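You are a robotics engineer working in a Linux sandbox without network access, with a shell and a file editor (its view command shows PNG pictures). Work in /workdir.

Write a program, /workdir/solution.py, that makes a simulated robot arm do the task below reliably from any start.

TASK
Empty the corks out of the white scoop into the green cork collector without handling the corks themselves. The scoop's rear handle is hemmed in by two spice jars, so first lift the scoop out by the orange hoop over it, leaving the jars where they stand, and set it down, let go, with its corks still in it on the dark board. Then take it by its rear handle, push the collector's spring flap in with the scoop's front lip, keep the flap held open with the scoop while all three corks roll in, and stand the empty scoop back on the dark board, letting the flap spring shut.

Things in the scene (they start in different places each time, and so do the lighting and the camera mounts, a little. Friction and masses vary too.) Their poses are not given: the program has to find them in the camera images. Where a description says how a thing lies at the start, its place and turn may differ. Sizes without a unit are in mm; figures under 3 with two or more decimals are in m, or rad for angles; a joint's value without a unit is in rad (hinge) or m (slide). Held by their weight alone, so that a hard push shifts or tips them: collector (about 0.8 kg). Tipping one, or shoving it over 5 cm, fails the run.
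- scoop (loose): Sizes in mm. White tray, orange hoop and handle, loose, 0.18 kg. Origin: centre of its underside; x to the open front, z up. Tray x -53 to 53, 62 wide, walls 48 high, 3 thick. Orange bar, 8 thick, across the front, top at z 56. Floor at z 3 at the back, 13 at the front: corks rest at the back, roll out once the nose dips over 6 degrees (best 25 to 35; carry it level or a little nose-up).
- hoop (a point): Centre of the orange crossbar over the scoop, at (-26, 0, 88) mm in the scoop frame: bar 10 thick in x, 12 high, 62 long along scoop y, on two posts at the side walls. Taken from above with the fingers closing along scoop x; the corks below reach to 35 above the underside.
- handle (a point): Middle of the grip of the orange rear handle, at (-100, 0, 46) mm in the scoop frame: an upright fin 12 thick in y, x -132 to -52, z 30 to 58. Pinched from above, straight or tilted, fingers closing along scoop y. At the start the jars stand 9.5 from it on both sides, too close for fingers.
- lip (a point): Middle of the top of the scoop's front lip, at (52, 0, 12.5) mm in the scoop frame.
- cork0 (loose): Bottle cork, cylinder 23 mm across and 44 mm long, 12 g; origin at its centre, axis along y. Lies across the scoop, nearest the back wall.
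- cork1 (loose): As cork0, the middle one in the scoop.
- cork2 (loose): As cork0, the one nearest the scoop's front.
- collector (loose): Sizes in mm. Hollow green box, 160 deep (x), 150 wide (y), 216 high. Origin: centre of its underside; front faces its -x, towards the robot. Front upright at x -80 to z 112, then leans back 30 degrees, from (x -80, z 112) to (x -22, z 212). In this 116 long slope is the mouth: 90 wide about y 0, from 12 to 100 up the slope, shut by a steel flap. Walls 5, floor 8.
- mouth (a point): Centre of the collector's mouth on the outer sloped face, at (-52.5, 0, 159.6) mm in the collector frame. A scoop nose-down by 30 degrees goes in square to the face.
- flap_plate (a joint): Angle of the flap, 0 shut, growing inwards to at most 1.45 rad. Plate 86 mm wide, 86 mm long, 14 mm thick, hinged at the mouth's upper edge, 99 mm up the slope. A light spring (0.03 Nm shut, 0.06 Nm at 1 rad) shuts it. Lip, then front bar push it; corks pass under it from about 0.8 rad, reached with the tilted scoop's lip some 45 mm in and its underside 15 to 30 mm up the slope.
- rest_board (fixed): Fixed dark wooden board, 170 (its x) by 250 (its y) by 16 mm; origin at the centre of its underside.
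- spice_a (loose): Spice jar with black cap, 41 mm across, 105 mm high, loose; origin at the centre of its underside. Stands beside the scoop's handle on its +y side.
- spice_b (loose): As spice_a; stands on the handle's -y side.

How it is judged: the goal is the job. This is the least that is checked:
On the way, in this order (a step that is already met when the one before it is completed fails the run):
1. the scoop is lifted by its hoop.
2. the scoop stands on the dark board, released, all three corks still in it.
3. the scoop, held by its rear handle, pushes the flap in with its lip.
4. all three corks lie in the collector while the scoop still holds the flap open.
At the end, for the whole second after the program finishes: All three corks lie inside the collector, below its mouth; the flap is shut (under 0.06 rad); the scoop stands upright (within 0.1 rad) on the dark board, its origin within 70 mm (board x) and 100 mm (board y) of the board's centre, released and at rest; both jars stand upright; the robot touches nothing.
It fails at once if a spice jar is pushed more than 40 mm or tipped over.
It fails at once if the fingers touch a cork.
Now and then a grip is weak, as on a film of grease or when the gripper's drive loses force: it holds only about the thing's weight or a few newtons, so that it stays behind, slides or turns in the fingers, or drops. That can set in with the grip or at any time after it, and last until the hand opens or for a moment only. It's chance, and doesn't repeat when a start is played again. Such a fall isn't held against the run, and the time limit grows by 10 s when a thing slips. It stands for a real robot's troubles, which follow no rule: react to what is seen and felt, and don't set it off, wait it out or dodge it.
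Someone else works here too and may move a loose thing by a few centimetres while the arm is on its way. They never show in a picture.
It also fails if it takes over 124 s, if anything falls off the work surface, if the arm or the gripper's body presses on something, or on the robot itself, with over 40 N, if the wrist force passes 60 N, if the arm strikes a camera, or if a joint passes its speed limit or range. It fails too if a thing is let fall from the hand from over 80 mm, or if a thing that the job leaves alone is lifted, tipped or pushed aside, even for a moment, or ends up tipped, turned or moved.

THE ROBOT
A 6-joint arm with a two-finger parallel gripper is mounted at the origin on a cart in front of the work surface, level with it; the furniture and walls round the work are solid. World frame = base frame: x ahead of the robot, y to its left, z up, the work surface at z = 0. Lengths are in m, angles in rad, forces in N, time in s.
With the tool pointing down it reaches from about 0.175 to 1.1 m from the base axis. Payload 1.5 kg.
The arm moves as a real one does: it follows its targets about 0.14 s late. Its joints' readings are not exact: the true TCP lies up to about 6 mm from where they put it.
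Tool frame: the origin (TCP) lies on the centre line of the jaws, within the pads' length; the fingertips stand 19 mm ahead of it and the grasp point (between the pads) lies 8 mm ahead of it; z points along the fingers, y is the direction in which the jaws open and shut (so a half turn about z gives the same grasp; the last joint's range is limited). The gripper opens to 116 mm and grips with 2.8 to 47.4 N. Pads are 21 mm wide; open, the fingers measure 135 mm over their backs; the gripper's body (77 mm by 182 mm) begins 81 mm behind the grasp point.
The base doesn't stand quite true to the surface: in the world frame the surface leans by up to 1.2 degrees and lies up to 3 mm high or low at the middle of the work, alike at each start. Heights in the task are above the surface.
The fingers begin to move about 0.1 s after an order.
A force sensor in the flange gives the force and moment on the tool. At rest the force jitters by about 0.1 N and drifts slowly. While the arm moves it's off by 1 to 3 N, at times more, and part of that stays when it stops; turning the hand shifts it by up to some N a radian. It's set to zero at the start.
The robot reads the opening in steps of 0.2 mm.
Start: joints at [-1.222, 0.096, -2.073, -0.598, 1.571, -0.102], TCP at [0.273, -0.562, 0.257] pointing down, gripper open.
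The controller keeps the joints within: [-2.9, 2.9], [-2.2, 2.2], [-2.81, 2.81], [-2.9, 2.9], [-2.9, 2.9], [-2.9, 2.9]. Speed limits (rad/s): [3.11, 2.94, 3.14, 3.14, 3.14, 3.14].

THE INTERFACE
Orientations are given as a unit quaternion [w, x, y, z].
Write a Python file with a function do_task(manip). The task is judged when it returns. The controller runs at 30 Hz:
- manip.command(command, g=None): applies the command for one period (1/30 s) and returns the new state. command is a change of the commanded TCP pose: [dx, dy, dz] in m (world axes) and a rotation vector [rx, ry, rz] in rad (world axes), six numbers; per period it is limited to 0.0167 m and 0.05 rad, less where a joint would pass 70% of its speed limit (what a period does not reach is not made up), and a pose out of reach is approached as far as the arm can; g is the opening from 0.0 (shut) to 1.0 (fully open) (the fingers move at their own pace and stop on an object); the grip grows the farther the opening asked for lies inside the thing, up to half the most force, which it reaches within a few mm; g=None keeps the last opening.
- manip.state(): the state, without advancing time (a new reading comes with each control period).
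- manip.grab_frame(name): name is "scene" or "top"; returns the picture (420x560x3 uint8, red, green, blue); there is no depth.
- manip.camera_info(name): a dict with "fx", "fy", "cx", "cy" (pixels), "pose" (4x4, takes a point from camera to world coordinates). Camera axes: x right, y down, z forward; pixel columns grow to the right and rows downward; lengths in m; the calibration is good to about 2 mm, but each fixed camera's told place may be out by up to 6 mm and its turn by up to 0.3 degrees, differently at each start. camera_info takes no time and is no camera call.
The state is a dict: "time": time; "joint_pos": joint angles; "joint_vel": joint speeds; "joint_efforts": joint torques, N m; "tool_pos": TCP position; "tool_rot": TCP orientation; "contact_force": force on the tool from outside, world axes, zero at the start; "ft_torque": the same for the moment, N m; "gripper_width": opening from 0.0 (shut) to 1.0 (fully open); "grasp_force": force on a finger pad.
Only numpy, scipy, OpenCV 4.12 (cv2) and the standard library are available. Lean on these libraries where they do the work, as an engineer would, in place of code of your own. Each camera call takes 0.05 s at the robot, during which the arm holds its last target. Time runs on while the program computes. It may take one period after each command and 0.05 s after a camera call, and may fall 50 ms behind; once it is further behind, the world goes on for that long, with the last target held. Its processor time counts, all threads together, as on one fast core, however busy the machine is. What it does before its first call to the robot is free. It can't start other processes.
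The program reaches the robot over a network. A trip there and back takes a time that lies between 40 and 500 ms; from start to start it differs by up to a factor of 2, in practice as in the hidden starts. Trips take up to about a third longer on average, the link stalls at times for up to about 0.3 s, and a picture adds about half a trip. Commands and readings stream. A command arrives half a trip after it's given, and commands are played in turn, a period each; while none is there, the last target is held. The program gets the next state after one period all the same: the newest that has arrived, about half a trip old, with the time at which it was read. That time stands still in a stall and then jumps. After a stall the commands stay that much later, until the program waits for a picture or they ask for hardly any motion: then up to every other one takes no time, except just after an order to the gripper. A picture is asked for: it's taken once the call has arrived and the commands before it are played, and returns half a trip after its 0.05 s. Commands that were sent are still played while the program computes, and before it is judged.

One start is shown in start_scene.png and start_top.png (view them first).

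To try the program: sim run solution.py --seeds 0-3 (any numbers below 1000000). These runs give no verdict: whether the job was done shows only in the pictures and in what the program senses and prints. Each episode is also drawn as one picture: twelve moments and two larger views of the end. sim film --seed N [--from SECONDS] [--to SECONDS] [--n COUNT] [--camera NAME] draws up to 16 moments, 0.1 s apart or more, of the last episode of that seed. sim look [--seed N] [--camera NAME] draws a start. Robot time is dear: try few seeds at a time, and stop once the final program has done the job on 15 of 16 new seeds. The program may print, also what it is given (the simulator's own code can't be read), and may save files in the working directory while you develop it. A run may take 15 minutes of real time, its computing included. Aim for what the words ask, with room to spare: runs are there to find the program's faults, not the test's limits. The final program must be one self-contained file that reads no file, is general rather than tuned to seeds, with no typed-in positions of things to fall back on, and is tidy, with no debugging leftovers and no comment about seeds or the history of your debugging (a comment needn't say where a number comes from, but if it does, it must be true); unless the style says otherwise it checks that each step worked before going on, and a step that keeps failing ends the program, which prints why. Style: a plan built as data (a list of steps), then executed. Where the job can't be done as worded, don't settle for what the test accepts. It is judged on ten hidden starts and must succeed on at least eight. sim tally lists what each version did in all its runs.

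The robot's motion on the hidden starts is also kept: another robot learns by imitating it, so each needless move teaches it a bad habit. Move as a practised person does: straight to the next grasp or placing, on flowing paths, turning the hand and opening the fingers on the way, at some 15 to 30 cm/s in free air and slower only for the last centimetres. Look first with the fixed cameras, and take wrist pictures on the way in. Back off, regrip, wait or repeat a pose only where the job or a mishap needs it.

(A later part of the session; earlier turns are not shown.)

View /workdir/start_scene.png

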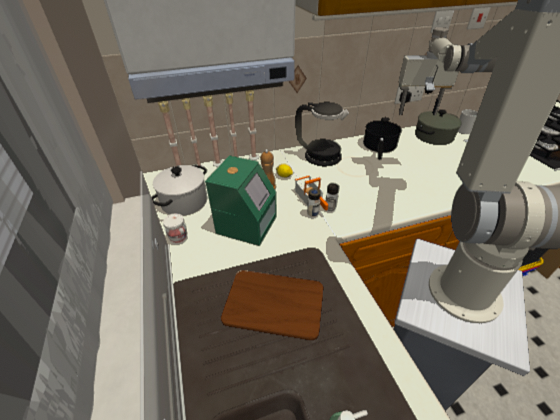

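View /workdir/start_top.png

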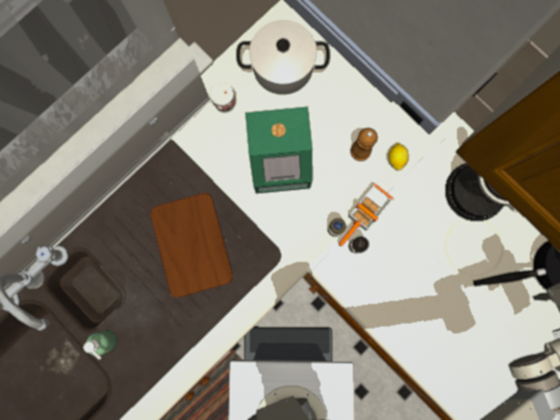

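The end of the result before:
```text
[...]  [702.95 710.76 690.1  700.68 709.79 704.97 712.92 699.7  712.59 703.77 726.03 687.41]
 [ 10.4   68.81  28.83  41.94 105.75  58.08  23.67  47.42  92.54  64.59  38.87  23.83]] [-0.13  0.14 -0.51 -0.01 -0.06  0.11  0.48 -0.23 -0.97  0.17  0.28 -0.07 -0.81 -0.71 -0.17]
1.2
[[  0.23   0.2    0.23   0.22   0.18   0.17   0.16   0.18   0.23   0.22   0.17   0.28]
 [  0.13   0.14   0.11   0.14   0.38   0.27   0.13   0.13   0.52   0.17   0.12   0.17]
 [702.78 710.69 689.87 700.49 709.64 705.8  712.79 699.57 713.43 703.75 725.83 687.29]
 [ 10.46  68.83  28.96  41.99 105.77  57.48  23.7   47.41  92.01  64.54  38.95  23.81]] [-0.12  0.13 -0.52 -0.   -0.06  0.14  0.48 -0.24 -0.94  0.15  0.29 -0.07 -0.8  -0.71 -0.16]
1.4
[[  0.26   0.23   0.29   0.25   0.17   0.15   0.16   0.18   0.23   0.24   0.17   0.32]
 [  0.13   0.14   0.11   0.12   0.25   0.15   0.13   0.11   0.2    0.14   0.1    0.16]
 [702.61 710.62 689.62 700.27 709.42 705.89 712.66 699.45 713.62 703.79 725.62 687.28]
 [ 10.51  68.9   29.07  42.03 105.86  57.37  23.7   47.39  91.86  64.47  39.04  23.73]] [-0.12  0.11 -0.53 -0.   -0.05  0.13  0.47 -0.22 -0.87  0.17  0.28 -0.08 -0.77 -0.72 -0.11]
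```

```bash
cd /workdir; cat > tc.py <<'E'
import pickle
from vision import *
np.set_printoptions(precision=3,suppress=True,linewidth=200)
d=pickle.load(open('data/exp1.pkl','rb'))
V=[View(d['frames'][i][1],d['infos'][n],d['infos'][n]['pose']) for i,n in enumerate(CAMERAS)]
a=cv2.resize(d['frames'][2][1][:210,240:520],None,fx=2.8,fy=2.8,interpolation=cv2.INTER_CUBIC);b=cv2.resize(d['frames'][3][1][60:270,280:560],None,fx=2.8,fy=2.8,interpolation=cv2.INTER_CUBIC)
for z in np.arange(.4,.9,.05):
    p=V[0].on_plane(np.array([[322,16.],[380,10]]),z) if z<.7 else None
    if p is not None:
        u=(V[1].project(p)-[280,60])*2.8; print(z,p.ravel())
        cv2.line(b,tuple(u[0].astype(int).tolist()),tuple(u[1].astype(int).tolist()),(255,0,255));cv2.putText(b,'%.2f'%z,tuple(u[0].astype(int).tolist()),0,.5,(255,0,255))
for u in ([322,16.],[380,10]): cv2.circle(a,tuple(((np.array(u)-[240,0])*2.8).astype(int).tolist()),3,(255,0,255))
cv2.imwrite('pics/Z.png',np.hstack([a,b])[...,::-1])
E
python3 tc.py
```

View /workdir/pics/Z.png

```text
0.4 [ 0.992 -1.354  0.4    0.739 -1.715  0.4  ]
0.45 [ 0.873 -1.034  0.45   0.659 -1.339  0.45 ]
0.5 [ 0.753 -0.714  0.5    0.579 -0.963  0.5  ]
0.55 [ 0.634 -0.395  0.55   0.499 -0.586  0.55 ]
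0.6 [ 0.514 -0.075  0.6    0.419 -0.21   0.6  ]
0.6499999999999999 [0.394 0.244 0.65  0.339 0.166 0.65 ]
```

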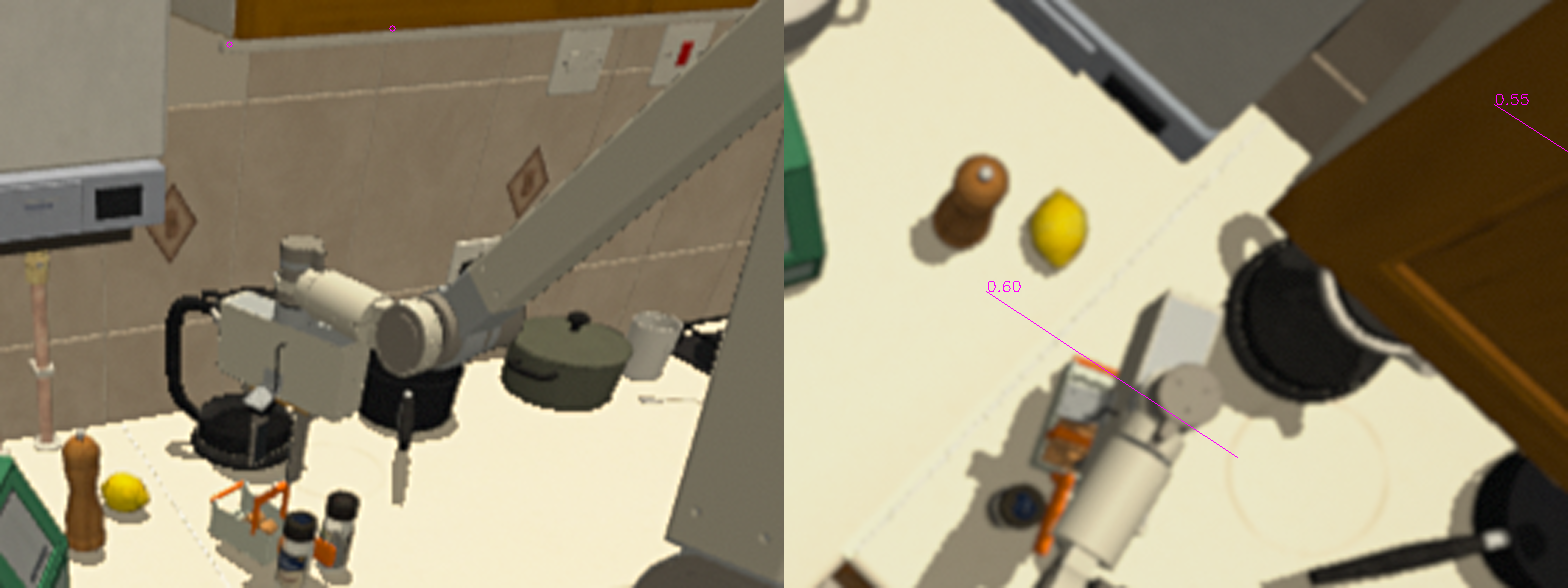

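```bash
cd /workdir; cat > solution.py <<'E'
"""Empty a scoop of corks into a collector with a spring flap.

Things are found by fitting their outlines to the two fixed cameras' pictures. The job itself is
the list PLAN at the end of the file: each step acts, then is checked, and names its way back
into the plan for when the check fails. Poses are 4x4 matrices; lengths are in m unless marked.
"""
import itertools
from collections import Counter, namedtuple

import cv2
import numpy as np
from numpy.linalg import inv, norm
from scipy.ndimage import map_coordinates
from scipy.optimize import least_squares
from scipy.spatial import ConvexHull
from scipy.spatial.transform import Rotation

MM = 1e-3
DEG = np.pi / 180


class Mishap(Exception):
    """A step did not work; the message says why."""


def require(condition, reason):
    if not condition:
        raise Mishap(reason)


# ------------------------------------------------------------------- poses

def twist(v):
    """Pose from a shift v[:3] and a rotation vector v[3:]."""
    T = np.eye(4)
    T[:3, :3] = cv2.Rodrigues(np.array(v[3:], float))[0]
    T[:3, 3] = v[:3]
    return T


def pose(xyz=(0, 0, 0), yaw=0.0, dip=0.0):
    """Pose at xyz whose x axis heads along `yaw` and points down by `dip`."""
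    return twist([*xyz, 0, 0, yaw]) @ twist([0, 0, 0, 0, dip, 0])


def about(point, yaw=0.0, dip=0.0):
    """The same turn, made about `point`."""
    return pose(point, yaw, dip) @ pose(-np.asarray(point))


def raised(T, height):
    return pose((0, 0, height)) @ T


def apply(T, points):
    return np.asarray(points) @ T[:3, :3].T + T[:3, 3]


def difference(A, B):
    """Shift and rotation vector, in world axes, that lead from A to B."""
    return np.r_[B[:3, 3] - A[:3, 3], Rotation.from_matrix(B[:3, :3] @ A[:3, :3].T).as_rotvec()]


def blend(A, B, share):
    """The pose `share` of the way from A to B."""
    step = share * difference(A, B)
    T = twist(step) @ A
    T[:3, 3] = A[:3, 3] + step[:3]
    return T


def heading(T):
    return np.arctan2(-T[0, 1], T[1, 1])


def dip_of(T):
    return np.arctan2(-T[2, 0], T[2, 2])


def azimuth(T):
    return np.arctan2(T[1, 3], T[0, 3])


def wrap(angle):
    return (angle + np.pi) % (2 * np.pi) - np.pi


# ------------------------------------------------------------------ shapes

class Solid:
    """A convex body, from its corners in mm."""

    def __init__(self, corners):
        self.hull = ConvexHull(np.array(corners, float) * MM)
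        self.planes = np.unique(self.hull.equations.round(7), axis=0)

    def edge_samples(self, step, margin):
        """Rows of (point, edge direction, normal of one face, normal of the other)."""
        hull, rows = self.hull, []
        for i, neighbours in enumerate(hull.neighbors):
            for j in neighbours[neighbours > i]:
                n1, n2 = hull.equations[[i, j], :3]
                a, b = hull.points[np.intersect1d(hull.simplices[i], hull.simplices[j])]
                length = norm(b - a)
                span = length - 2 * margin
                if n1 @ n2 < 0.999 and span > 0:
                    along, count = (b - a) / length, max(1, round(span / step))
                    rows += [[a + (margin + span * (k + 0.5) / count) * along, along, n1, n2]
                             for k in range(count)]
        return rows

    def blocks(self, eye, rays, reach):
        """Whether eye + t * ray passes through the body for some t < reach."""
        slope = self.planes[:, :3] @ rays.T
        t = -(self.planes[:, :3] @ eye + self.planes[:, 3])[:, None] / np.where(slope == 0, 1e-12, slope)
        enter = np.where(slope < 0, t, -np.inf).max(axis=0)
        leave = np.where(slope >= 0, t, np.inf).min(axis=0)
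        return (enter < leave) & (enter < reach)


def box(x, y, z):
    return Solid(list(itertools.product(x, y, z)))


def bar(x, y, z, bevel):
    """A box with its four long edges bevelled, as rounded bars look in the pictures."""
    limits, corners = np.array([x, y, z], float), []
    for axis in np.argsort(np.ptp(limits, axis=1))[:2]:
        slim = limits.copy()
        slim[axis] += (bevel, -bevel)
        corners += itertools.product(*slim)
    return Solid(corners)


class Model:
    """A thing whose `painted` parts stand out in one mix of red, green and blue, its tint."""

    def __init__(self, painted, plain, mix, gamma, contrast, step, margin):
        self.painted, self.plain, self.contrast = painted, plain, contrast
        self.curve = (255 * np.linspace(0, 1, 256) ** gamma).astype(np.float32)
        self.mix = np.array([mix], np.float32)
        self.edges = np.array([row for s in painted for row in s.edge_samples(step * MM, margin * MM)])
        self.middle = self.edges[:, 0].mean(axis=0)


SCOOP = Model(
    painted=[bar((-131, -52), (-6, 6), (31, 58), 3.5),       # handle
             bar((45.5, 53.5), (-31, 31), (48, 56), 2.5),    # front bar
             bar((-31, -21), (-31, 31), (84, 94), 3),        # hoop and its posts
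             bar((-30, -22), (26, 32), (48, 86), 2), bar((-30, -22), (-32, -26), (48, 86), 2)],
    plain=[box((-53, 53), (28, 31), (0, 48)), box((-53, 53), (-31, -28), (0, 48)),
           box((-53, -50), (-31, 31), (0, 48))],
    mix=(1, 0, -1), gamma=1, contrast=14, step=3, margin=1.4)
COLLECTOR = Model(
    painted=[Solid([(x, y, z) for y in (-75, 75)
                    for x, z in ((-80, 0), (-80, 112), (-20, 216), (80, 216), (80, 0))])],
    plain=[], mix=(-1.4, 1, 0), gamma=2, contrast=1.5, step=8, margin=6)
BOARD = Model(painted=[box((-85, 85), (-125, 125), (0, 16))],
              plain=[], mix=(1, -1, 0), gamma=1, contrast=6, step=10, margin=22)
HAND = [box((-40, 40), (-93, 93), (-160, -72)), box((-42, 42), (-42, 42), (-280, -160))]  # tool frame

BOARD_TOP = 0.016
NOSE = np.array([0.053, 0, 0])                    # lower front edge of the scoop
SLOPE = pose((-0.080, 0, 0.112), dip=30 * DEG)    # on the collector: x into the mouth, z up the slope


# ------------------------------------------------------------------ vision

class View:
    """One picture, the camera that took it and where the hand was."""

    def __init__(self, image, info, camera_pose, tool):
        self.image, self.pose, self.tool, self.tints = image, camera_pose, tool, {}
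        self.focal = np.array([info["fx"], info["fy"]])
        self.centre = np.array([info["cx"], info["cy"]])

    def tint(self, model):
        if model not in self.tints:
            self.tints[model] = cv2.transform(cv2.LUT(self.image, model.curve), model.mix)
        return self.tints[model]

    def project(self, points, camera_pose=None):
        T = self.pose if camera_pose is None else camera_pose
        p = (points - T[:3, 3]) @ T[:3, :3]
        return p[..., :2] / p[..., 2:] * self.focal + self.centre

    def rays(self, pixels):
        return np.c_[(pixels - self.centre) / self.focal, np.ones(len(pixels))] @ self.pose[:3, :3].T

    def on_plane(self, pixels, z):
        rays = self.rays(pixels)
        return self.pose[:3, 3] + rays * ((z - self.pose[2, 3]) / rays[:, 2:])

    def hidden(self, solids, T, points):
        """Which world points lie behind the solids, these being at pose T."""
        eye, points = apply(inv(T), self.pose[:3, 3]), apply(inv(T), points)
        behind = np.zeros(len(points), bool)
        for solid in solids:
            behind |= solid.blocks(eye, points - eye, 0.998)
        return behind

    def colours(self, points):
        pixels = self.project(points).astype(np.float32)[None]
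        return cv2.remap(self.image, pixels, None, cv2.INTER_LINEAR)[0].T.astype(float)

    def outline(self, model, T):
        """The visible outline of the painted parts: model points, pixels, outward normals."""
        eye = apply(inv(T), self.pose[:3, 3])
        point, along, n1, n2 = model.edges.transpose(1, 0, 2)
        sight = (point - eye) / norm(point - eye, axis=1, keepdims=True)
        keep = ((sight * n1).sum(1) * (sight * n2).sum(1) < 0) & (np.abs((sight * along).sum(1)) < 0.9)
        point, along, out = point[keep], along[keep], (n1 + n2)[keep]
        world = apply(T, point)
        pixel = self.project(world)
        tangent = self.project(apply(T, point + MM * along)) - pixel
        normal = tangent[:, ::-1] * (1, -1) / norm(tangent, axis=1, keepdims=True)
        normal *= np.sign(((self.project(apply(T, point + MM * out)) - pixel) * normal).sum(1))[:, None]
        hidden = self.hidden(model.plain, T, world) | self.hidden(HAND, self.tool, world)
        beside = self.rays(np.r_[pixel + 0.3 * normal, pixel + 2 * normal]) @ T[:3, :3]
        for solid in model.painted:
            hidden |= solid.blocks(eye, beside, np.inf).reshape(2, -1).any(axis=0)
        return point[~hidden], pixel[~hidden], normal[~hidden]

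    def match(self, model, T, reach):
        """Edges found within `reach` pixels of the outline, and which of its points have one."""
        point, pixel, normal = self.outline(model, T)
        offsets = np.arange(-reach - 0.75, reach + 0.76, 0.25)
        line = pixel[:, None] + offsets[:, None] * normal[:, None]
        profile = map_coordinates(self.tint(model), [line[..., 1], line[..., 0]], order=1, mode="nearest")
        drop = profile[:, :-4] - profile[:, 4:]
        best, peak = drop.argmax(axis=1), drop.max(axis=1)
        good = (peak > model.contrast) & (best > 0) & (best < drop.shape[1] - 1)
        near = np.abs(np.arange(drop.shape[1]) - best[:, None]) <= 4
        weight = (np.clip(drop - 0.6 * peak[:, None], 0, None) * near)[good]
        shift = weight @ offsets[2:-2] / weight.sum(axis=1)
        return (point[good], pixel[good] + shift[:, None] * normal[good], normal[good]), good

    def misfit(self, edges, T, camera_pose=None):
        point, found, normal = edges
        return ((self.project(apply(T, point), camera_pose) - found) * normal).sum(axis=1)


def soften(pixels):
    """Residuals, scaled so that least squares all but ignores outliers."""
    return 0.5 * np.sign(pixels) * np.sqrt(np.log1p((2 * pixels) ** 2))


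def grid(radius, step, heights=(0,)):
    line = np.arange(-radius, radius + step / 2, step)
    return np.array(list(itertools.product(line, line, heights)))


def turns(model, T, limit, step):
    """T turned about the model's middle by up to `limit` degrees either way."""
    return [T @ about(model.middle, angle * DEG) for angle in np.arange(-limit, limit + 1, step)]


def search(views, model, poses, shifts):
    """Of all the poses, each under all the shifts, the one that shows the strongest outline."""
    scores, counts = np.zeros((len(poses), len(shifts))), np.full((len(poses), 1), 10)
    for view in views:
        tint = cv2.GaussianBlur(view.tint(model), (0, 0), 0.8)
        for i, T in enumerate(poses):
            point, _, normal = (values[::3] for values in view.outline(model, T))
            if len(point):
                pixel = view.project(apply(T, point) + shifts[:, None])
                inner, outer = (cv2.remap(tint, (pixel + side * normal).astype(np.float32), None,
                                          cv2.INTER_LINEAR) for side in (-1.3, 1.3))
                scores[i] += np.clip((inner - outer) / model.contrast, -4, 4).sum(axis=1)
                counts[i] += len(point)
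    i, j = np.unravel_index((scores / counts).argmax(), scores.shape)
    return pose(shifts[j]) @ poses[i]


def agreement(views, model, T):
    """Share of the expected outline that the pictures show."""
    found = np.concatenate([view.match(model, T, 1.0)[1] for view in views])
    return found.sum() / max(len(found), 40)


def refine(views, model, guess, spread):
    """Fit a pose to the edges; `spread` is the guess's uncertainty along and about its own axes."""
    def unpack(x):
        return guess @ twist(x * spread)

    def residuals(x):
        T = unpack(x)
        return np.concatenate([soften(view.misfit(e, T)) for view, e in zip(views, edges)] + [x])

    x = np.zeros(6)
    for reach in (3, 2, 1.5):
        edges = [view.match(model, unpack(x), reach)[0] for view in views]
        x = least_squares(residuals, x, method="lm", xtol=1e-2, ftol=1e-3).x
    return unpack(x)


STANDING = np.array([10 * MM, 10 * MM, 0.5 * MM, 0.1 * DEG, 0.1 * DEG, 5 * DEG])
IN_HAND = np.array([8 * MM, 8 * MM, 8 * MM, 0.2 * DEG, 4 * DEG, 0.4 * DEG])
AGREED = 0.55


def locate(views, model, spread, searches):
    """The fitted pose from the first of the (poses, shifts) that the pictures bear out, or None."""
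    for poses, shifts in searches:
        T = refine(views, model, search(views, model, poses, shifts), spread)
        if agreement(views, model, T) > AGREED:
            return T
    return None


def locate_standing(views, model, guess):
    """Pose of a thing that stands at `guess` or has been moved some centimetres from there."""
    return locate(views, model, STANDING, [(turns(model, guess, 4, 4), grid(0.012, 0.003)),
                                           (turns(model, guess, 30, 5), grid(0.06, 0.004))])


def find_patch(top, hues, saturation, height, size):
    """Rough pose of the coloured patch that is most like a rectangle of `size` from above."""
    hsv = cv2.cvtColor(top.image, cv2.COLOR_RGB2HSV)
    mask = cv2.inRange(hsv, (hues[0], saturation, 15), (hues[1], 255, 255))
    mask = cv2.morphologyEx(mask, cv2.MORPH_OPEN, np.ones((3, 3)))
    patches = []
    for contour in cv2.findContours(mask, cv2.RETR_EXTERNAL, cv2.CHAIN_APPROX_SIMPLE)[0]:
        if cv2.contourArea(contour) > 800:
            flat = top.on_plane(contour[:, 0].astype(float), height)[:, :2].astype(np.float32)
            centre, sides, angle = cv2.minAreaRect(flat)
            error = np.abs(np.sort(sides) / size - 1).sum() + 1 - cv2.contourArea(flat) / np.prod(sides)
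            patches.append((error, centre, (angle + 90 * (sides[0] > sides[1])) * DEG))
    require(patches, "the board or the collector is not in view")
    _, centre, yaw = min(patches)
    return pose((*centre, 0), yaw)


def find_all(top):
    """Rough poses of the board, the collector and the scoop, from the top view alone."""
    board = find_patch(top, (4, 20), 120, BOARD_TOP, (0.17, 0.25))

    green = find_patch(top, (55, 90), 60, 0.16, (0.15, 0.17))
    away = azimuth(green) + wrap(4 * (heading(green) - azimuth(green))) / 4
    collector = search([top], COLLECTOR, turns(COLLECTOR, pose(green[:3, 3], away), 9, 3), grid(0.024, 0.003))

    ridges = cv2.morphologyEx(top.tint(SCOOP), cv2.MORPH_TOPHAT, np.ones((9, 9)))
    density = cv2.GaussianBlur(np.clip(ridges - 60, 0, None), (0, 0), 12)
    spot = top.on_plane(np.array([cv2.minMaxLoc(density)[3]], float), SCOOP.middle[2])[0]
    scoop = search([top], SCOOP, turns(SCOOP, pose(spot - SCOOP.middle), 176, 8), grid(0.06, 0.005))
    scoop = search([top], SCOOP, turns(SCOOP, scoop, 6, 3), grid(0.008, 0.002))
    return board, collector, scoop


def survey(views, models, guesses):
    """Fit the things, the surface under them and the errors in the views' poses all together."""
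    spread = np.r_[np.tile([3 * MM] * 3 + [0.15 * DEG] * 3, 2), 2 * MM, 0.6 * DEG, 0.6 * DEG,
                   np.tile([0.05, 0.05, 0.3], len(models))]
    middle = pose(np.mean([T[:3, 3] for T in guesses], axis=0))
    told = [view.pose for view in views]

    def unpack(x):
        x = x * spread
        cameras = [T @ twist(v) for T, v in zip(told, x[:12].reshape(2, 6))]
        surface = middle @ twist([0, 0, *x[12:15], 0]) @ inv(middle)
        return cameras, [surface @ T @ twist([a, b, 0, 0, 0, c])
                         for T, (a, b, c) in zip(guesses, x[15:].reshape(-1, 3))]

    def residuals(x):
        cameras, things = unpack(x)
        misfits = [view.misfit(e, T, camera) for T, per_view in zip(things, edges)
                   for view, camera, e in zip(views, cameras, per_view)]
        return np.r_[soften(np.concatenate(misfits) * 2 / reach), x]

    x = np.zeros(len(spread))
    for reach in (5, 3, 2, 1.5):
        edges = [[view.match(m, T, reach)[0] for view in views] for m, T in zip(models, unpack(x)[1])]
        x = least_squares(residuals, x, method="lm", xtol=1e-2, ftol=1e-2).x
        for view, camera in zip(views, unpack(x)[0]):
            view.pose = camera
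    return unpack(x)[1]


def count_corks(top, scoop):
    """Corks in the tray, as the cork-coloured length of its floor over one cork's diameter."""
    xs, ys = np.meshgrid(np.arange(-46, 46, 2) * MM, np.array([-10, 0, 10]) * MM, indexing="ij")
    points = apply(scoop, np.c_[xs.ravel(), ys.ravel(), np.full(xs.size, 0.02)])
    covered = top.hidden(SCOOP.painted + SCOOP.plain, scoop, points) | top.hidden(HAND, top.tool, points)
    covered = np.convolve(covered.reshape(xs.shape).any(axis=1), np.ones(7), "same") > 0
    require(covered.mean() < 0.7, "the inside of the scoop is not in view")
    red, _, blue = top.colours(points)
    cork = (red - blue > 0.38 * red).reshape(xs.shape).mean(axis=1)
    return np.interp(xs[:, 0], xs[~covered, 0], cork[~covered]).sum() * 2 / 23


def flap_is_shut(top, collector):
    """Whether grey steel, not the green inside of the box, shows at the bottom of the mouth."""
    points = apply(collector @ SLOPE, [(0, y * MM, s * MM) for y in range(-30, 31, 10) for s in (20, 26, 36)])
    red, green, _ = top.colours(points)
    return np.mean(red > 0.8 * green) > 0.6


# --------------------------------------------------------------------- arm

PERIOD = 1 / 30
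MAX_OPENING = 0.116
TURN_RATE = 1.3


def trajectory(start, route, ease):
    """One pose per period along a route of (pose, speed), its corners and ends eased over `ease` s."""
    poses, times = [start], [0.0]
    for T, speed in route:
        step = difference(poses[-1], T)
        times.append(times[-1] + max(norm(step[:3]) / speed, norm(step[3:]) / TURN_RATE, 1e-4))
        poses.append(T)
    poses = np.array(poses)
    quats = Rotation.from_matrix(poses[:, :3, :3]).as_quat()
    quats[1:] *= np.cumprod(np.sign((quats[1:] * quats[:-1]).sum(axis=1)))[:, None]
    window = np.hanning(round(ease / PERIOD) + 2)[1:-1]
    ticks = np.arange(2 - len(window), np.ceil(times[-1] / PERIOD) + len(window)) * PERIOD
    smooth = np.array([np.convolve(np.interp(ticks, times, column), window / window.sum(), "valid")
                       for column in np.c_[poses[:, :3, 3], quats].T]).T
    path = np.tile(np.eye(4), (len(smooth), 1, 1))
    path[:, :3, :3], path[:, :3, 3] = Rotation.from_quat(smooth[:, 3:]).as_matrix(), smooth[:, :3]
    return path


class Arm:
    """Streams poses to the robot and keeps its recent readings."""

    def __init__(self, manip):
        self.manip, self.readings = manip, [manip.state()]
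        self.target = self.tcp

    @property
    def state(self):
        return self.readings[-1]

    @property
    def tcp(self):
        turn = Rotation.from_quat(np.roll(self.state["tool_rot"], -1))
        return twist([*self.state["tool_pos"], *turn.as_rotvec()])

    @property
    def width(self):
        return self.state["gripper_width"] * MAX_OPENING

    def mean(self, key, newest=0, count=3):
        """Mean of `count` readings, the latest of them `newest` periods old."""
        return np.mean([s[key] for s in self.readings[::-1][newest:newest + count]], axis=0)

    def send(self, T, opening=None):
        g = None if opening is None else opening / MAX_OPENING
        self.readings = self.readings[-40:] + [self.manip.command(difference(self.target, T), g)]
        self.target = T

    def wait(self, seconds, opening=None, until=lambda: False):
        for _ in range(round(seconds / PERIOD)):
            self.send(self.target, opening)
            if until():
                return True
        return False

    def move(self, route, frame=np.eye(4), opening=None, ease=0.5, until=lambda: False):
        """Take `frame`, which is fixed to the tool, along the route. True if `until` cut it short."""
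        path = trajectory(self.target @ frame, route, ease) @ inv(frame)
        for T in path:
            self.send(T, opening)
            if until():
                return True
        return False

    def resync(self):
        """At rest in free air: drop whatever part of the commands the controller did not take."""
        self.readings.append(self.manip.state())
        lost = difference(self.tcp, self.target)
        if norm(self.state["joint_vel"]) < 0.02 and (norm(lost[:3]) > 4 * MM or norm(lost[3:]) > DEG):
            self.target = self.tcp


# --------------------------------------------------------------------- job

def grasp(point, yaw=0.0, tilt=0.0):
    """Tool pose that puts the grasp point at `point`, the fingers pointing down and `tilt` forward."""
    return pose(point, yaw, -tilt) @ twist([0, 0, 0, np.pi, 0, 0]) @ pose((0, 0, -0.008))


HOOP_POINT = (-0.026, 0, 0.085)
HANDLE_POINT = (-0.090, 0, 0.040)     # deep and a little forward: the pads then bear the most moment
HANDLE_GRASP = grasp(HANDLE_POINT, tilt=18 * DEG)   # leaves the tray in the top camera's view
OPEN = 0.052
FAST, BRISK, SLOW, CREEP = 0.28, 0.16, 0.07, 0.012
HOVER = 0.055
OVER_JARS = 0.128
CARRY_DIP = -5 * DEG
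# The way into the mouth: the nose's depth and its height up the slope in mm, the dip in degrees, speed.
# The scoop dips only once its lip is inside.
POUR = [(-14, 20, -3, 0.12), (2, 25, 0, 0.06), (12, 27, 3, 0.05), (26, 25, 15, 0.04),
        (40, 22, 26, 0.04), (50, 20, 31, 0.04)]
WITHDRAW = [(25, 23, 29, 0.08), (-20, 26, 22, 0.12)]


class Job:
    """What is known of the scene, and the actions and checks that the plan is made of."""

    def __init__(self, manip):
        self.manip, self.arm = manip, Arm(manip)
        self.cameras = {name: manip.camera_info(name)["pose"] for name in ("top", "scene")}
        self.views = {}
        self.board = self.collector = self.scoop = None
        self.grip = None        # the held scoop's pose in the tool frame
        self.placed = None      # where the arm last stood the scoop
        self.poured = False

    # ---- seeing

    def look(self, *names):
        """Take pictures; those taken earlier at the same stop are kept."""
        self.views = {name: view for name, view in self.views.items() if view.tool is self.arm.target}
        for name in names:
            if name not in self.views:
                self.views[name] = View(self.manip.grab_frame(name), self.manip.camera_info(name),
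                                        self.cameras[name], self.arm.target)
        self.arm.resync()
        for view in self.views.values():
            view.tool = self.arm.target
        return list(self.views.values())

    def see_standing_scoop(self, camera):
        scoop = locate_standing(self.look(camera), SCOOP, self.scoop)
        if scoop is None:
            scoop = locate_standing(self.look("top", "scene"), SCOOP, self.scoop)
        require(scoop is not None, "the scoop does not stand where it was expected")
        self.scoop = scoop

    def see_held_scoop(self, views):
        held = self.arm.target @ self.grip
        searches = [([held @ about(HANDLE_POINT, dip=d * DEG) for d in dips],
                     grid(0.009, 0.003, np.arange(-9, 10, 3) * MM))
                    for dips in ((-4, 0, 4, 8), range(-12, 100, 4))]
        return locate(views, SCOOP, IN_HAND, searches)

    def see_collector(self, views):
        collector = locate_standing(views, COLLECTOR, self.collector)
        require(collector is not None, "the collector does not stand where it was expected")
        self.collector = collector

    def correct_vision(self, shift):
        """Move everything that was seen by `shift`, to agree with what the arm has felt."""
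        T = pose(shift)
        self.cameras = {name: T @ camera for name, camera in self.cameras.items()}
        self.board, self.collector, self.scoop = T @ self.board, T @ self.collector, T @ self.scoop
        self.views = {}

    # ---- feeling

    def lost(self):
        return self.arm.width < 0.005

    def bumped(self, force):
        return norm(self.arm.mean("contact_force", 0, 2) - self.arm.mean("contact_force", 6, 6)) > force

    # ---- places and paths

    def rest_pose(self):
        """The scoop on the middle of the board, already heading the way it will pour."""
        turn = heading(self.collector) - heading(self.board)
        return self.board @ pose((0, 0, BOARD_TOP), turn) @ pose((0.015, 0, 0))

    def at_mouth(self, depth, height, dip):
        return self.collector @ SLOPE @ pose((depth * MM, 0, height * MM), dip=(dip - 30) * DEG) @ pose(-NOSE)

    def on_board(self, scoop):
        x, y, _ = apply(inv(self.board), scoop[:3, 3])
        return abs(x) < 0.06 and abs(y) < 0.09

    def clearance(self, scoop):
        """Distance, seen from above, between the scoop's front and the collector."""
        front = apply(inv(self.collector) @ scoop, [(0.053, y, 0) for y in (-0.031, 0, 0.031)])
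        return norm(np.clip(np.abs(front[:, :2]) - (0.08, 0.075), 0, None), axis=1).min()

    def swing(self, start, goal):
        """Route for the scoop that stays high and bows out just enough to pass the collector."""
        shares = np.linspace(0, 1, 13)[1:]
        line = [blend(start, goal, s) for s in shares]
        rise = goal[2, 3] - start[2, 3]
        heights = rise * ((1 - (1 - shares) ** 3 if rise > 0 else shares ** 3) - shares)
        needed = min(0.045, self.clearance(start), self.clearance(goal)) - 3 * MM
        for bow in np.arange(0, 0.13, 0.015):
            route = [pose(np.r_[-bow * np.sin(np.pi * s) * self.collector[:2, 0], h]) @ T
                     for T, s, h in zip(line, shares, heights)]
            if min(map(self.clearance, route)) >= needed:
                break
        return [(T, FAST) for T in route]

    def carry(self, route, ease=0.6):
        self.arm.move(route, self.grip, ease=ease, until=lambda: self.lost() or self.bumped(12))
        self.check_held()
        require(norm(difference(self.arm.target @ self.grip, route[-1][0])) < MM, "the scoop ran into something")

    def approach(self, tool):
        stopped = self.arm.move([(tool, SLOW)], ease=0.35, until=lambda: self.bumped(8))
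        require(not stopped, "the fingers ran into something")

    def close(self, tool_on_scoop):
        self.grip = inv(tool_on_scoop)
        self.arm.wait(1.2, 0.0, until=lambda: self.arm.mean("grasp_force") > 10)

    def touch_down(self):
        """Creep down until the board takes the scoop's weight, and stay at that height."""
        def touched():
            return self.arm.mean("contact_force", 0, 2)[2] - self.arm.mean("contact_force", 4, 6)[2] > 2.5

        require(self.arm.move([(raised(self.arm.target, -0.022), CREEP)], ease=0.1,
                              until=lambda: touched() or self.lost()), "the scoop did not meet the board")

    def let_go(self):
        self.placed = self.scoop = self.stood(self.arm.target @ self.grip)
        self.arm.wait(1.2, OPEN, until=lambda: self.arm.width > 0.02)
        self.grip = None

    def stood(self, scoop):
        """The scoop at the same place and heading, standing on the board or on the counter."""
        on_plane = inv(self.board) @ scoop
        x, y, _ = on_plane[:3, 3]
        z = BOARD_TOP if abs(x) < 0.085 and abs(y) < 0.125 else 0
        return self.board @ pose((x, y, z), heading(on_plane))

    # ---- actions

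    def find_things(self):
        self.views = {}
        views = self.look("top", "scene")
        self.board, self.collector, self.scoop = survey(views, (BOARD, COLLECTOR, SCOOP), find_all(views[0]))

    def hoop_grasp(self):
        """Of the two ways round to pinch the hoop, the nearer one that the last joint can carry."""
        options = []
        for yaw in (-np.pi / 2, np.pi / 2):
            pick, place = (wrap(azimuth(T) - heading(T) - yaw) for T in (self.scoop, self.rest_pose()))
            turn = abs(pick - self.arm.state["joint_pos"][5])
            if max(abs(pick), abs(place), abs(pick - place)) < 2.75 and turn < 2.9:
                options.append((turn, yaw))
        require(options, "the hoop is turned out of the wrist's reach")
        return grasp(HOOP_POINT, min(options)[1])

    def reach_hoop(self):
        hover = raised(self.scoop @ self.hoop_grasp(), HOVER)
        via = blend(self.arm.target, hover, 0.85)
        via[2, 3] = max(via[2, 3], hover[2, 3] + 0.25 * min(0.12, norm(difference(self.arm.target, hover)[:2])))
        self.arm.move([(via, FAST), (hover, BRISK)], opening=OPEN, ease=0.6)

    def descend_on(self, tool_on_scoop):
        """Come down on the scoop, first getting over it if it has been moved."""
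        goal = self.scoop @ tool_on_scoop
        if norm(difference(self.arm.target, goal)[:2]) > 0.012:
            self.arm.move([(raised(goal, HOVER - 0.015), BRISK)], ease=0.35)
        self.approach(goal)

    def grip_hoop(self):
        tool_on_scoop = self.hoop_grasp()
        self.descend_on(tool_on_scoop)
        self.close(tool_on_scoop)

    def carry_to_board(self):
        lifted, rest = raised(self.scoop, OVER_JARS), self.rest_pose()
        self.carry([(lifted, BRISK), *self.swing(lifted, raised(rest, 0.04)), (raised(rest, 0.008), SLOW)])

    def set_down(self):
        self.arm.wait(PERIOD, self.arm.width - 0.6 * MM)    # an easy grip gives way when the scoop lands
        self.touch_down()
        self.let_go()

    def reach_handle(self):
        hover = raised(self.scoop @ HANDLE_GRASP, HOVER)
        over_hoop = raised(self.arm.target, max(0, self.scoop[2, 3] + 0.135 - self.arm.target[2, 3]))
        clear = [(over_hoop, BRISK)] if norm(difference(self.arm.target, hover)[3:]) > 0.5 else []
        self.arm.move(clear + [(hover, BRISK)], opening=OPEN)

    def grip_handle(self):
        self.descend_on(HANDLE_GRASP)
        self.close(HANDLE_GRASP)

    def heft(self):
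        """Lift the scoop so little that the corks stay in even if the grip lets its nose sink."""
        self.pickup = self.arm.target
        lifted = raised(self.scoop @ about(HANDLE_POINT, dip=CARRY_DIP), 0.010)
        self.arm.move([(lifted, SLOW)], self.grip, ease=0.3)
        self.arm.wait(1.0, until=lambda: self.arm.tcp[2, 3] > self.arm.target[2, 3] - 4 * MM)

    def carry_to_mouth(self):
        held = self.arm.target @ self.grip
        before_mouth = pose(-0.05 * self.collector[:3, 0]) @ self.at_mouth(0, 24, CARRY_DIP / DEG)
        self.carry(self.swing(held, before_mouth))
        self.arm.wait(0.1)

    def pour(self):
        self.poured = True
        self.carry([(self.at_mouth(*place), speed) for *place, speed in POUR], ease=0.4)
        self.arm.wait(0.5)

    def carry_back(self):
        route = [(self.at_mouth(*place), speed) for *place, speed in WITHDRAW]
        self.carry(route + self.swing(route[-1][0], raised(self.scoop, 0.11)), ease=0.5)

    def stand_scoop(self):
        """Bring the hand back to where it took the scoop; a sunken nose lands first and levels out."""
        sag = max(0, dip_of(self.held) - dip_of(self.arm.target @ inv(HANDLE_GRASP)))
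        self.grip = inv(HANDLE_GRASP)
        rest = self.pickup @ self.grip
        route = []
        for dip in np.linspace(sag + 4 * DEG, 0.5 * DEG, 6):
            handle = apply(rest @ about(NOSE, dip=dip), HANDLE_POINT)
            route.append((pose(handle - apply(rest, HANDLE_POINT)) @ rest, 0.05))
        route[0] = (route[0][0], BRISK)
        self.carry(route, ease=0.45)
        self.let_go()

    def retire(self):
        self.arm.move([(self.arm.target @ pose((0, 0, -0.065)), BRISK)], ease=0.4)

    # ---- checks

    def check_found(self):
        views = list(self.views.values())
        for name, model, T in (("board", BOARD, self.board), ("collector", COLLECTOR, self.collector),
                               ("scoop", SCOOP, self.scoop)):
            require(agreement(views, model, T) > AGREED, f"the {name} was not found")
        self.cameras = {name: view.pose for name, view in self.views.items()}

    def check_at_hoop(self):
        self.see_standing_scoop("scene")
        collector = locate_standing(self.look(), COLLECTOR, self.collector)
        self.collector = self.collector if collector is None else collector

    def check_held(self):
        require(not self.lost(), "the scoop slipped out of the fingers")

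    def check_gripped(self):
        require(0.007 < self.arm.width < 0.016, "the fingers missed")
        require(self.arm.state["grasp_force"] > 8, "the grip is weak")

    def check_released(self):
        require(self.arm.width > 0.02, "the fingers did not open")

    def check_at_handle(self):
        self.see_standing_scoop("top")
        require(self.on_board(self.scoop), "the scoop is not on the board")
        require(self.poured or count_corks(self.views["top"], self.scoop) > 2.2, "corks have left the scoop")
        collector = locate_standing(self.look(), COLLECTOR, self.collector)
        self.collector = self.collector if collector is None else collector
        if self.placed is not None:
            # The pinched hoop was exactly where the arm had it along the scoop's x axis.
            error = apply(inv(self.placed), self.scoop[:3, 3])
            if norm(error[:2]) < 0.016:
                self.correct_vision(-error[0] * self.placed[:3, 0])
            self.placed = None

    def check_borne(self):
        self.check_gripped()

    def check_at_mouth(self):
        views = self.look("top", "scene")
        self.see_collector(views)
        held = self.see_held_scoop(views)
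        require(held is not None, "the scoop is not seen in the hand")
        require(dip_of(held) < 15 * DEG, "the scoop has tipped in the fingers")
        self.grip = inv(self.arm.target) @ held

    def check_in_mouth(self):
        held = self.see_held_scoop(self.look("scene"))
        require(held is None or apply(inv(self.collector @ SLOPE) @ held, NOSE)[0] > 0.03,
                "the scoop has not pushed the flap open")

    def check_emptied(self):
        views = self.look("top", "scene")
        self.held = self.see_held_scoop(views)
        require(self.held is not None, "the scoop is not seen in the hand")
        if dip_of(self.held) < 30 * DEG:
            require(count_corks(views[0], self.held) < 0.4, "a cork is still in the scoop")
        self.see_collector(views)
        require(flap_is_shut(views[0], self.collector), "the flap has not shut")

    def check_done(self):
        self.see_standing_scoop("top")
        require(self.on_board(self.scoop), "the scoop is not on the board")


Step = namedtuple("Step", "name act check")
PLAN = [
    Step("find things", Job.find_things, Job.check_found),
    Step("reach hoop", Job.reach_hoop, Job.check_at_hoop),
    Step("grip hoop", Job.grip_hoop, Job.check_gripped),
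    Step("carry to board", Job.carry_to_board, Job.check_held),
    Step("set down", Job.set_down, Job.check_released),
    Step("reach handle", Job.reach_handle, Job.check_at_handle),
    Step("grip handle", Job.grip_handle, Job.check_gripped),
    Step("heft", Job.heft, Job.check_borne),
    Step("carry to mouth", Job.carry_to_mouth, Job.check_at_mouth),
    Step("pour", Job.pour, Job.check_in_mouth),
    Step("carry back", Job.carry_back, Job.check_emptied),
    Step("stand scoop", Job.stand_scoop, Job.check_released),
    Step("retire", Job.retire, Job.check_done),
]


def do_task(manip):
    job = Job(manip)
    for step in PLAN:
        step.act(job)
        step.check(job)
E
cat > rec.py <<'E'

import pickle as _p, time as _t
class Rec:
    def __init__(s,m): s.m=m; s.log=[]; s.frames=[]; s.marks=[]; s.infos={n:m.camera_info(n) for n in ('scene','top')}
    def state(s): return s.m.state()
    def camera_info(s,n): return s.m.camera_info(n)
    def command(s,c,g=None):
        st=s.m.command(c,g); s.log.append((np.array(c),g,st)); return st
    def grab_frame(s,n):
        im=s.m.grab_frame(n); s.frames.append((n,im,s.m.state(),len(s.log))); return im
    def save(s):
        f='data/r_%.5f.pkl'%s.infos['top']['pose'][0,3]
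        _p.dump(dict(log=s.log,frames=s.frames,infos=s.infos,marks=s.marks),open(f,'wb')); print(f)
_notes=[]
def _f(T): return np.r_[T[:3,3]*1e3,Rotation.from_matrix(T[:3,:3]).as_euler('ZYX',degrees=True)]
_ag=agreement
def agreement(v,m,T):
    a=_ag(v,m,T); _notes.append('%s%d=%.2f'%('S' if m is SCOOP else 'C' if m is COLLECTOR else 'B',len(v),a)); return a
_cc=count_corks
def count_corks(*a):
    c=_cc(*a); _notes.append('corks=%.2f'%c); return c
_sh=Job.see_held_scoop
def _see(job,views):
    T=_sh(job,views)
    if T is not None: _notes.append('held-nominal %s nose %s'%(_f(inv(job.arm.target@job.grip)@T),_f(inv(job.collector@SLOPE)@T@pose(NOSE))))
    return T
Job.see_held_scoop=_see
_cv=Job.correct_vision
def _c(job,s): _notes.append('bias %s'%(s*1e3)); _cv(job,s)
Job.correct_vision=_c
def _wrap(st):
    def act(job):
        job._t0=job.manip.state()['time']; job._k=len(job.manip.log); job._old=(job.scoop,job.collector)
        job.manip.marks.append((st.name,job._k)); st.act(job)
    def check(job):
        try: st.check(job)
        finally:
            L=[s for _,_,s in job.manip.log[job._k:]]
            for n,a,b in zip(('scoop','col'),job._old,(job.scoop,job.collector)):
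                if a is not b and b is not None: _notes.append('%s %s'%(n,_f(b)[:4] if a is None else _f(inv(a)@b)[:4]))
            F=np.array([s['contact_force'] for s in L]) if L else np.zeros((1,3))
            print('%4.1f %-14s dF=%.1f'%(job._t0,st.name,norm(F-F[0],axis=1).max()),'q3=%.2f'%min([0]+[s['joint_pos'][2] for s in L]),' '.join(_notes)); _notes.clear()
    return st._replace(act=act,check=check)
PLAN=[_wrap(s) for s in PLAN]
_do=do_task
def do_task(m):
    np.set_printoptions(precision=1,suppress=True,linewidth=200)
    r=Rec(m)
    try: _do(r)
    finally: r.save()
E
cat > tv.py <<'E'
import pickle,time
from solution import *
np.set_printoptions(precision=2,suppress=True,linewidth=200)
for i in range(12):
    d=pickle.load(open(f'data/s{i}.pkl','rb'))
    V=[View(d[n],d[n+'_i'],d[n+'_i']['pose'],grasp((.27,-.56,.25))) for n in ('top','scene')]
    t=time.process_time(); th=survey(V,(BOARD,COLLECTOR,SCOOP),find_all(V[0])); t=time.process_time()-t
    sc=th[2];t1=time.process_time()
    r=[difference(sc,locate_standing([v],SCOOP,pose((.03,-.02,0))@sc@pose(yaw=.2)))[[0,1,5]]*[1e3,1e3,57] for v in V]
    print(i,'%.2f %.2f'%(t,time.process_time()-t1),[round(agreement([v],m,T),2).item() for m,T in zip((BOARD,COLLECTOR,SCOOP),th) for v in V],*r,'%.2f'%count_corks(V[0],sc),flap_is_shut(V[0],th[1]))
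E
OMP_NUM_THREADS=1 python3 tv.py
```

```text
0 0.29 0.15 [1.0, 1.0, 1.0, 0.97, 0.91, 0.88] [-0.3  -0.33 -0.01] [0.1  0.31 0.11] 2.78 True
1 0.22 0.15 [0.99, 0.99, 1.0, 0.99, 0.79, 0.79] [-0.14 -0.59  1.57] [-0.07 -0.23 -0.19] 2.84 True
2 0.22 0.15 [1.0, 1.0, 1.0, 0.96, 0.83, 0.85] [0.47 0.38 0.68] [-0.22 -0.29 -0.35] 2.78 True
3 0.23 0.19 [1.0, 0.96, 1.0, 0.98, 0.75, 0.8] [-0.84 -2.72  0.45] [-0.03 -0.39 -0.2 ] 2.78 True
4 0.29 0.15 [1.0, 0.88, 1.0, 1.0, 0.77, 0.78] [-0.7  -1.57  1.33] [0.05 0.02 0.22] 2.78 True
5 0.22 0.15 [1.0, 0.96, 1.0, 1.0, 0.89, 0.78] [-0.18 -0.12  0.74] [ 0.08 -0.19 -0.04] 2.72 True
6 0.24 0.15 [1.0, 1.0, 1.0, 1.0, 0.81, 0.8] [-0.1  -1.16  0.75] [0.03 0.2  0.12] 2.51 True
7 0.24 0.17 [1.0, 0.82, 1.0, 1.0, 0.79, 0.76] [-0.29 -0.73  1.15] [-0.05  0.02  0.03] 2.78 True
8 0.26 0.20 [1.0, 0.99, 1.0, 0.98, 0.77, 0.78] [-0.   -0.21  1.74] [-0.04  0.09  0.07] 2.78 True
9 0.26 0.18 [1.0, 0.97, 1.0, 1.0, 0.93, 0.84] [0.01 0.03 0.43] [-0.18 -0.14 -0.23] 2.78 True
10 0.41 0.27 [1.0, 1.0, 1.0, 1.0, 0.91, 0.77] [0.02 0.03 0.48] [-0.09 -0.07 -0.21] 2.78 True
11 0.23 0.15 [1.0, 1.0, 1.0, 0.97, 0.81, 0.84] [-0.37 -1.75  1.86] [0.14 0.03 0.47] 2.81 True
```

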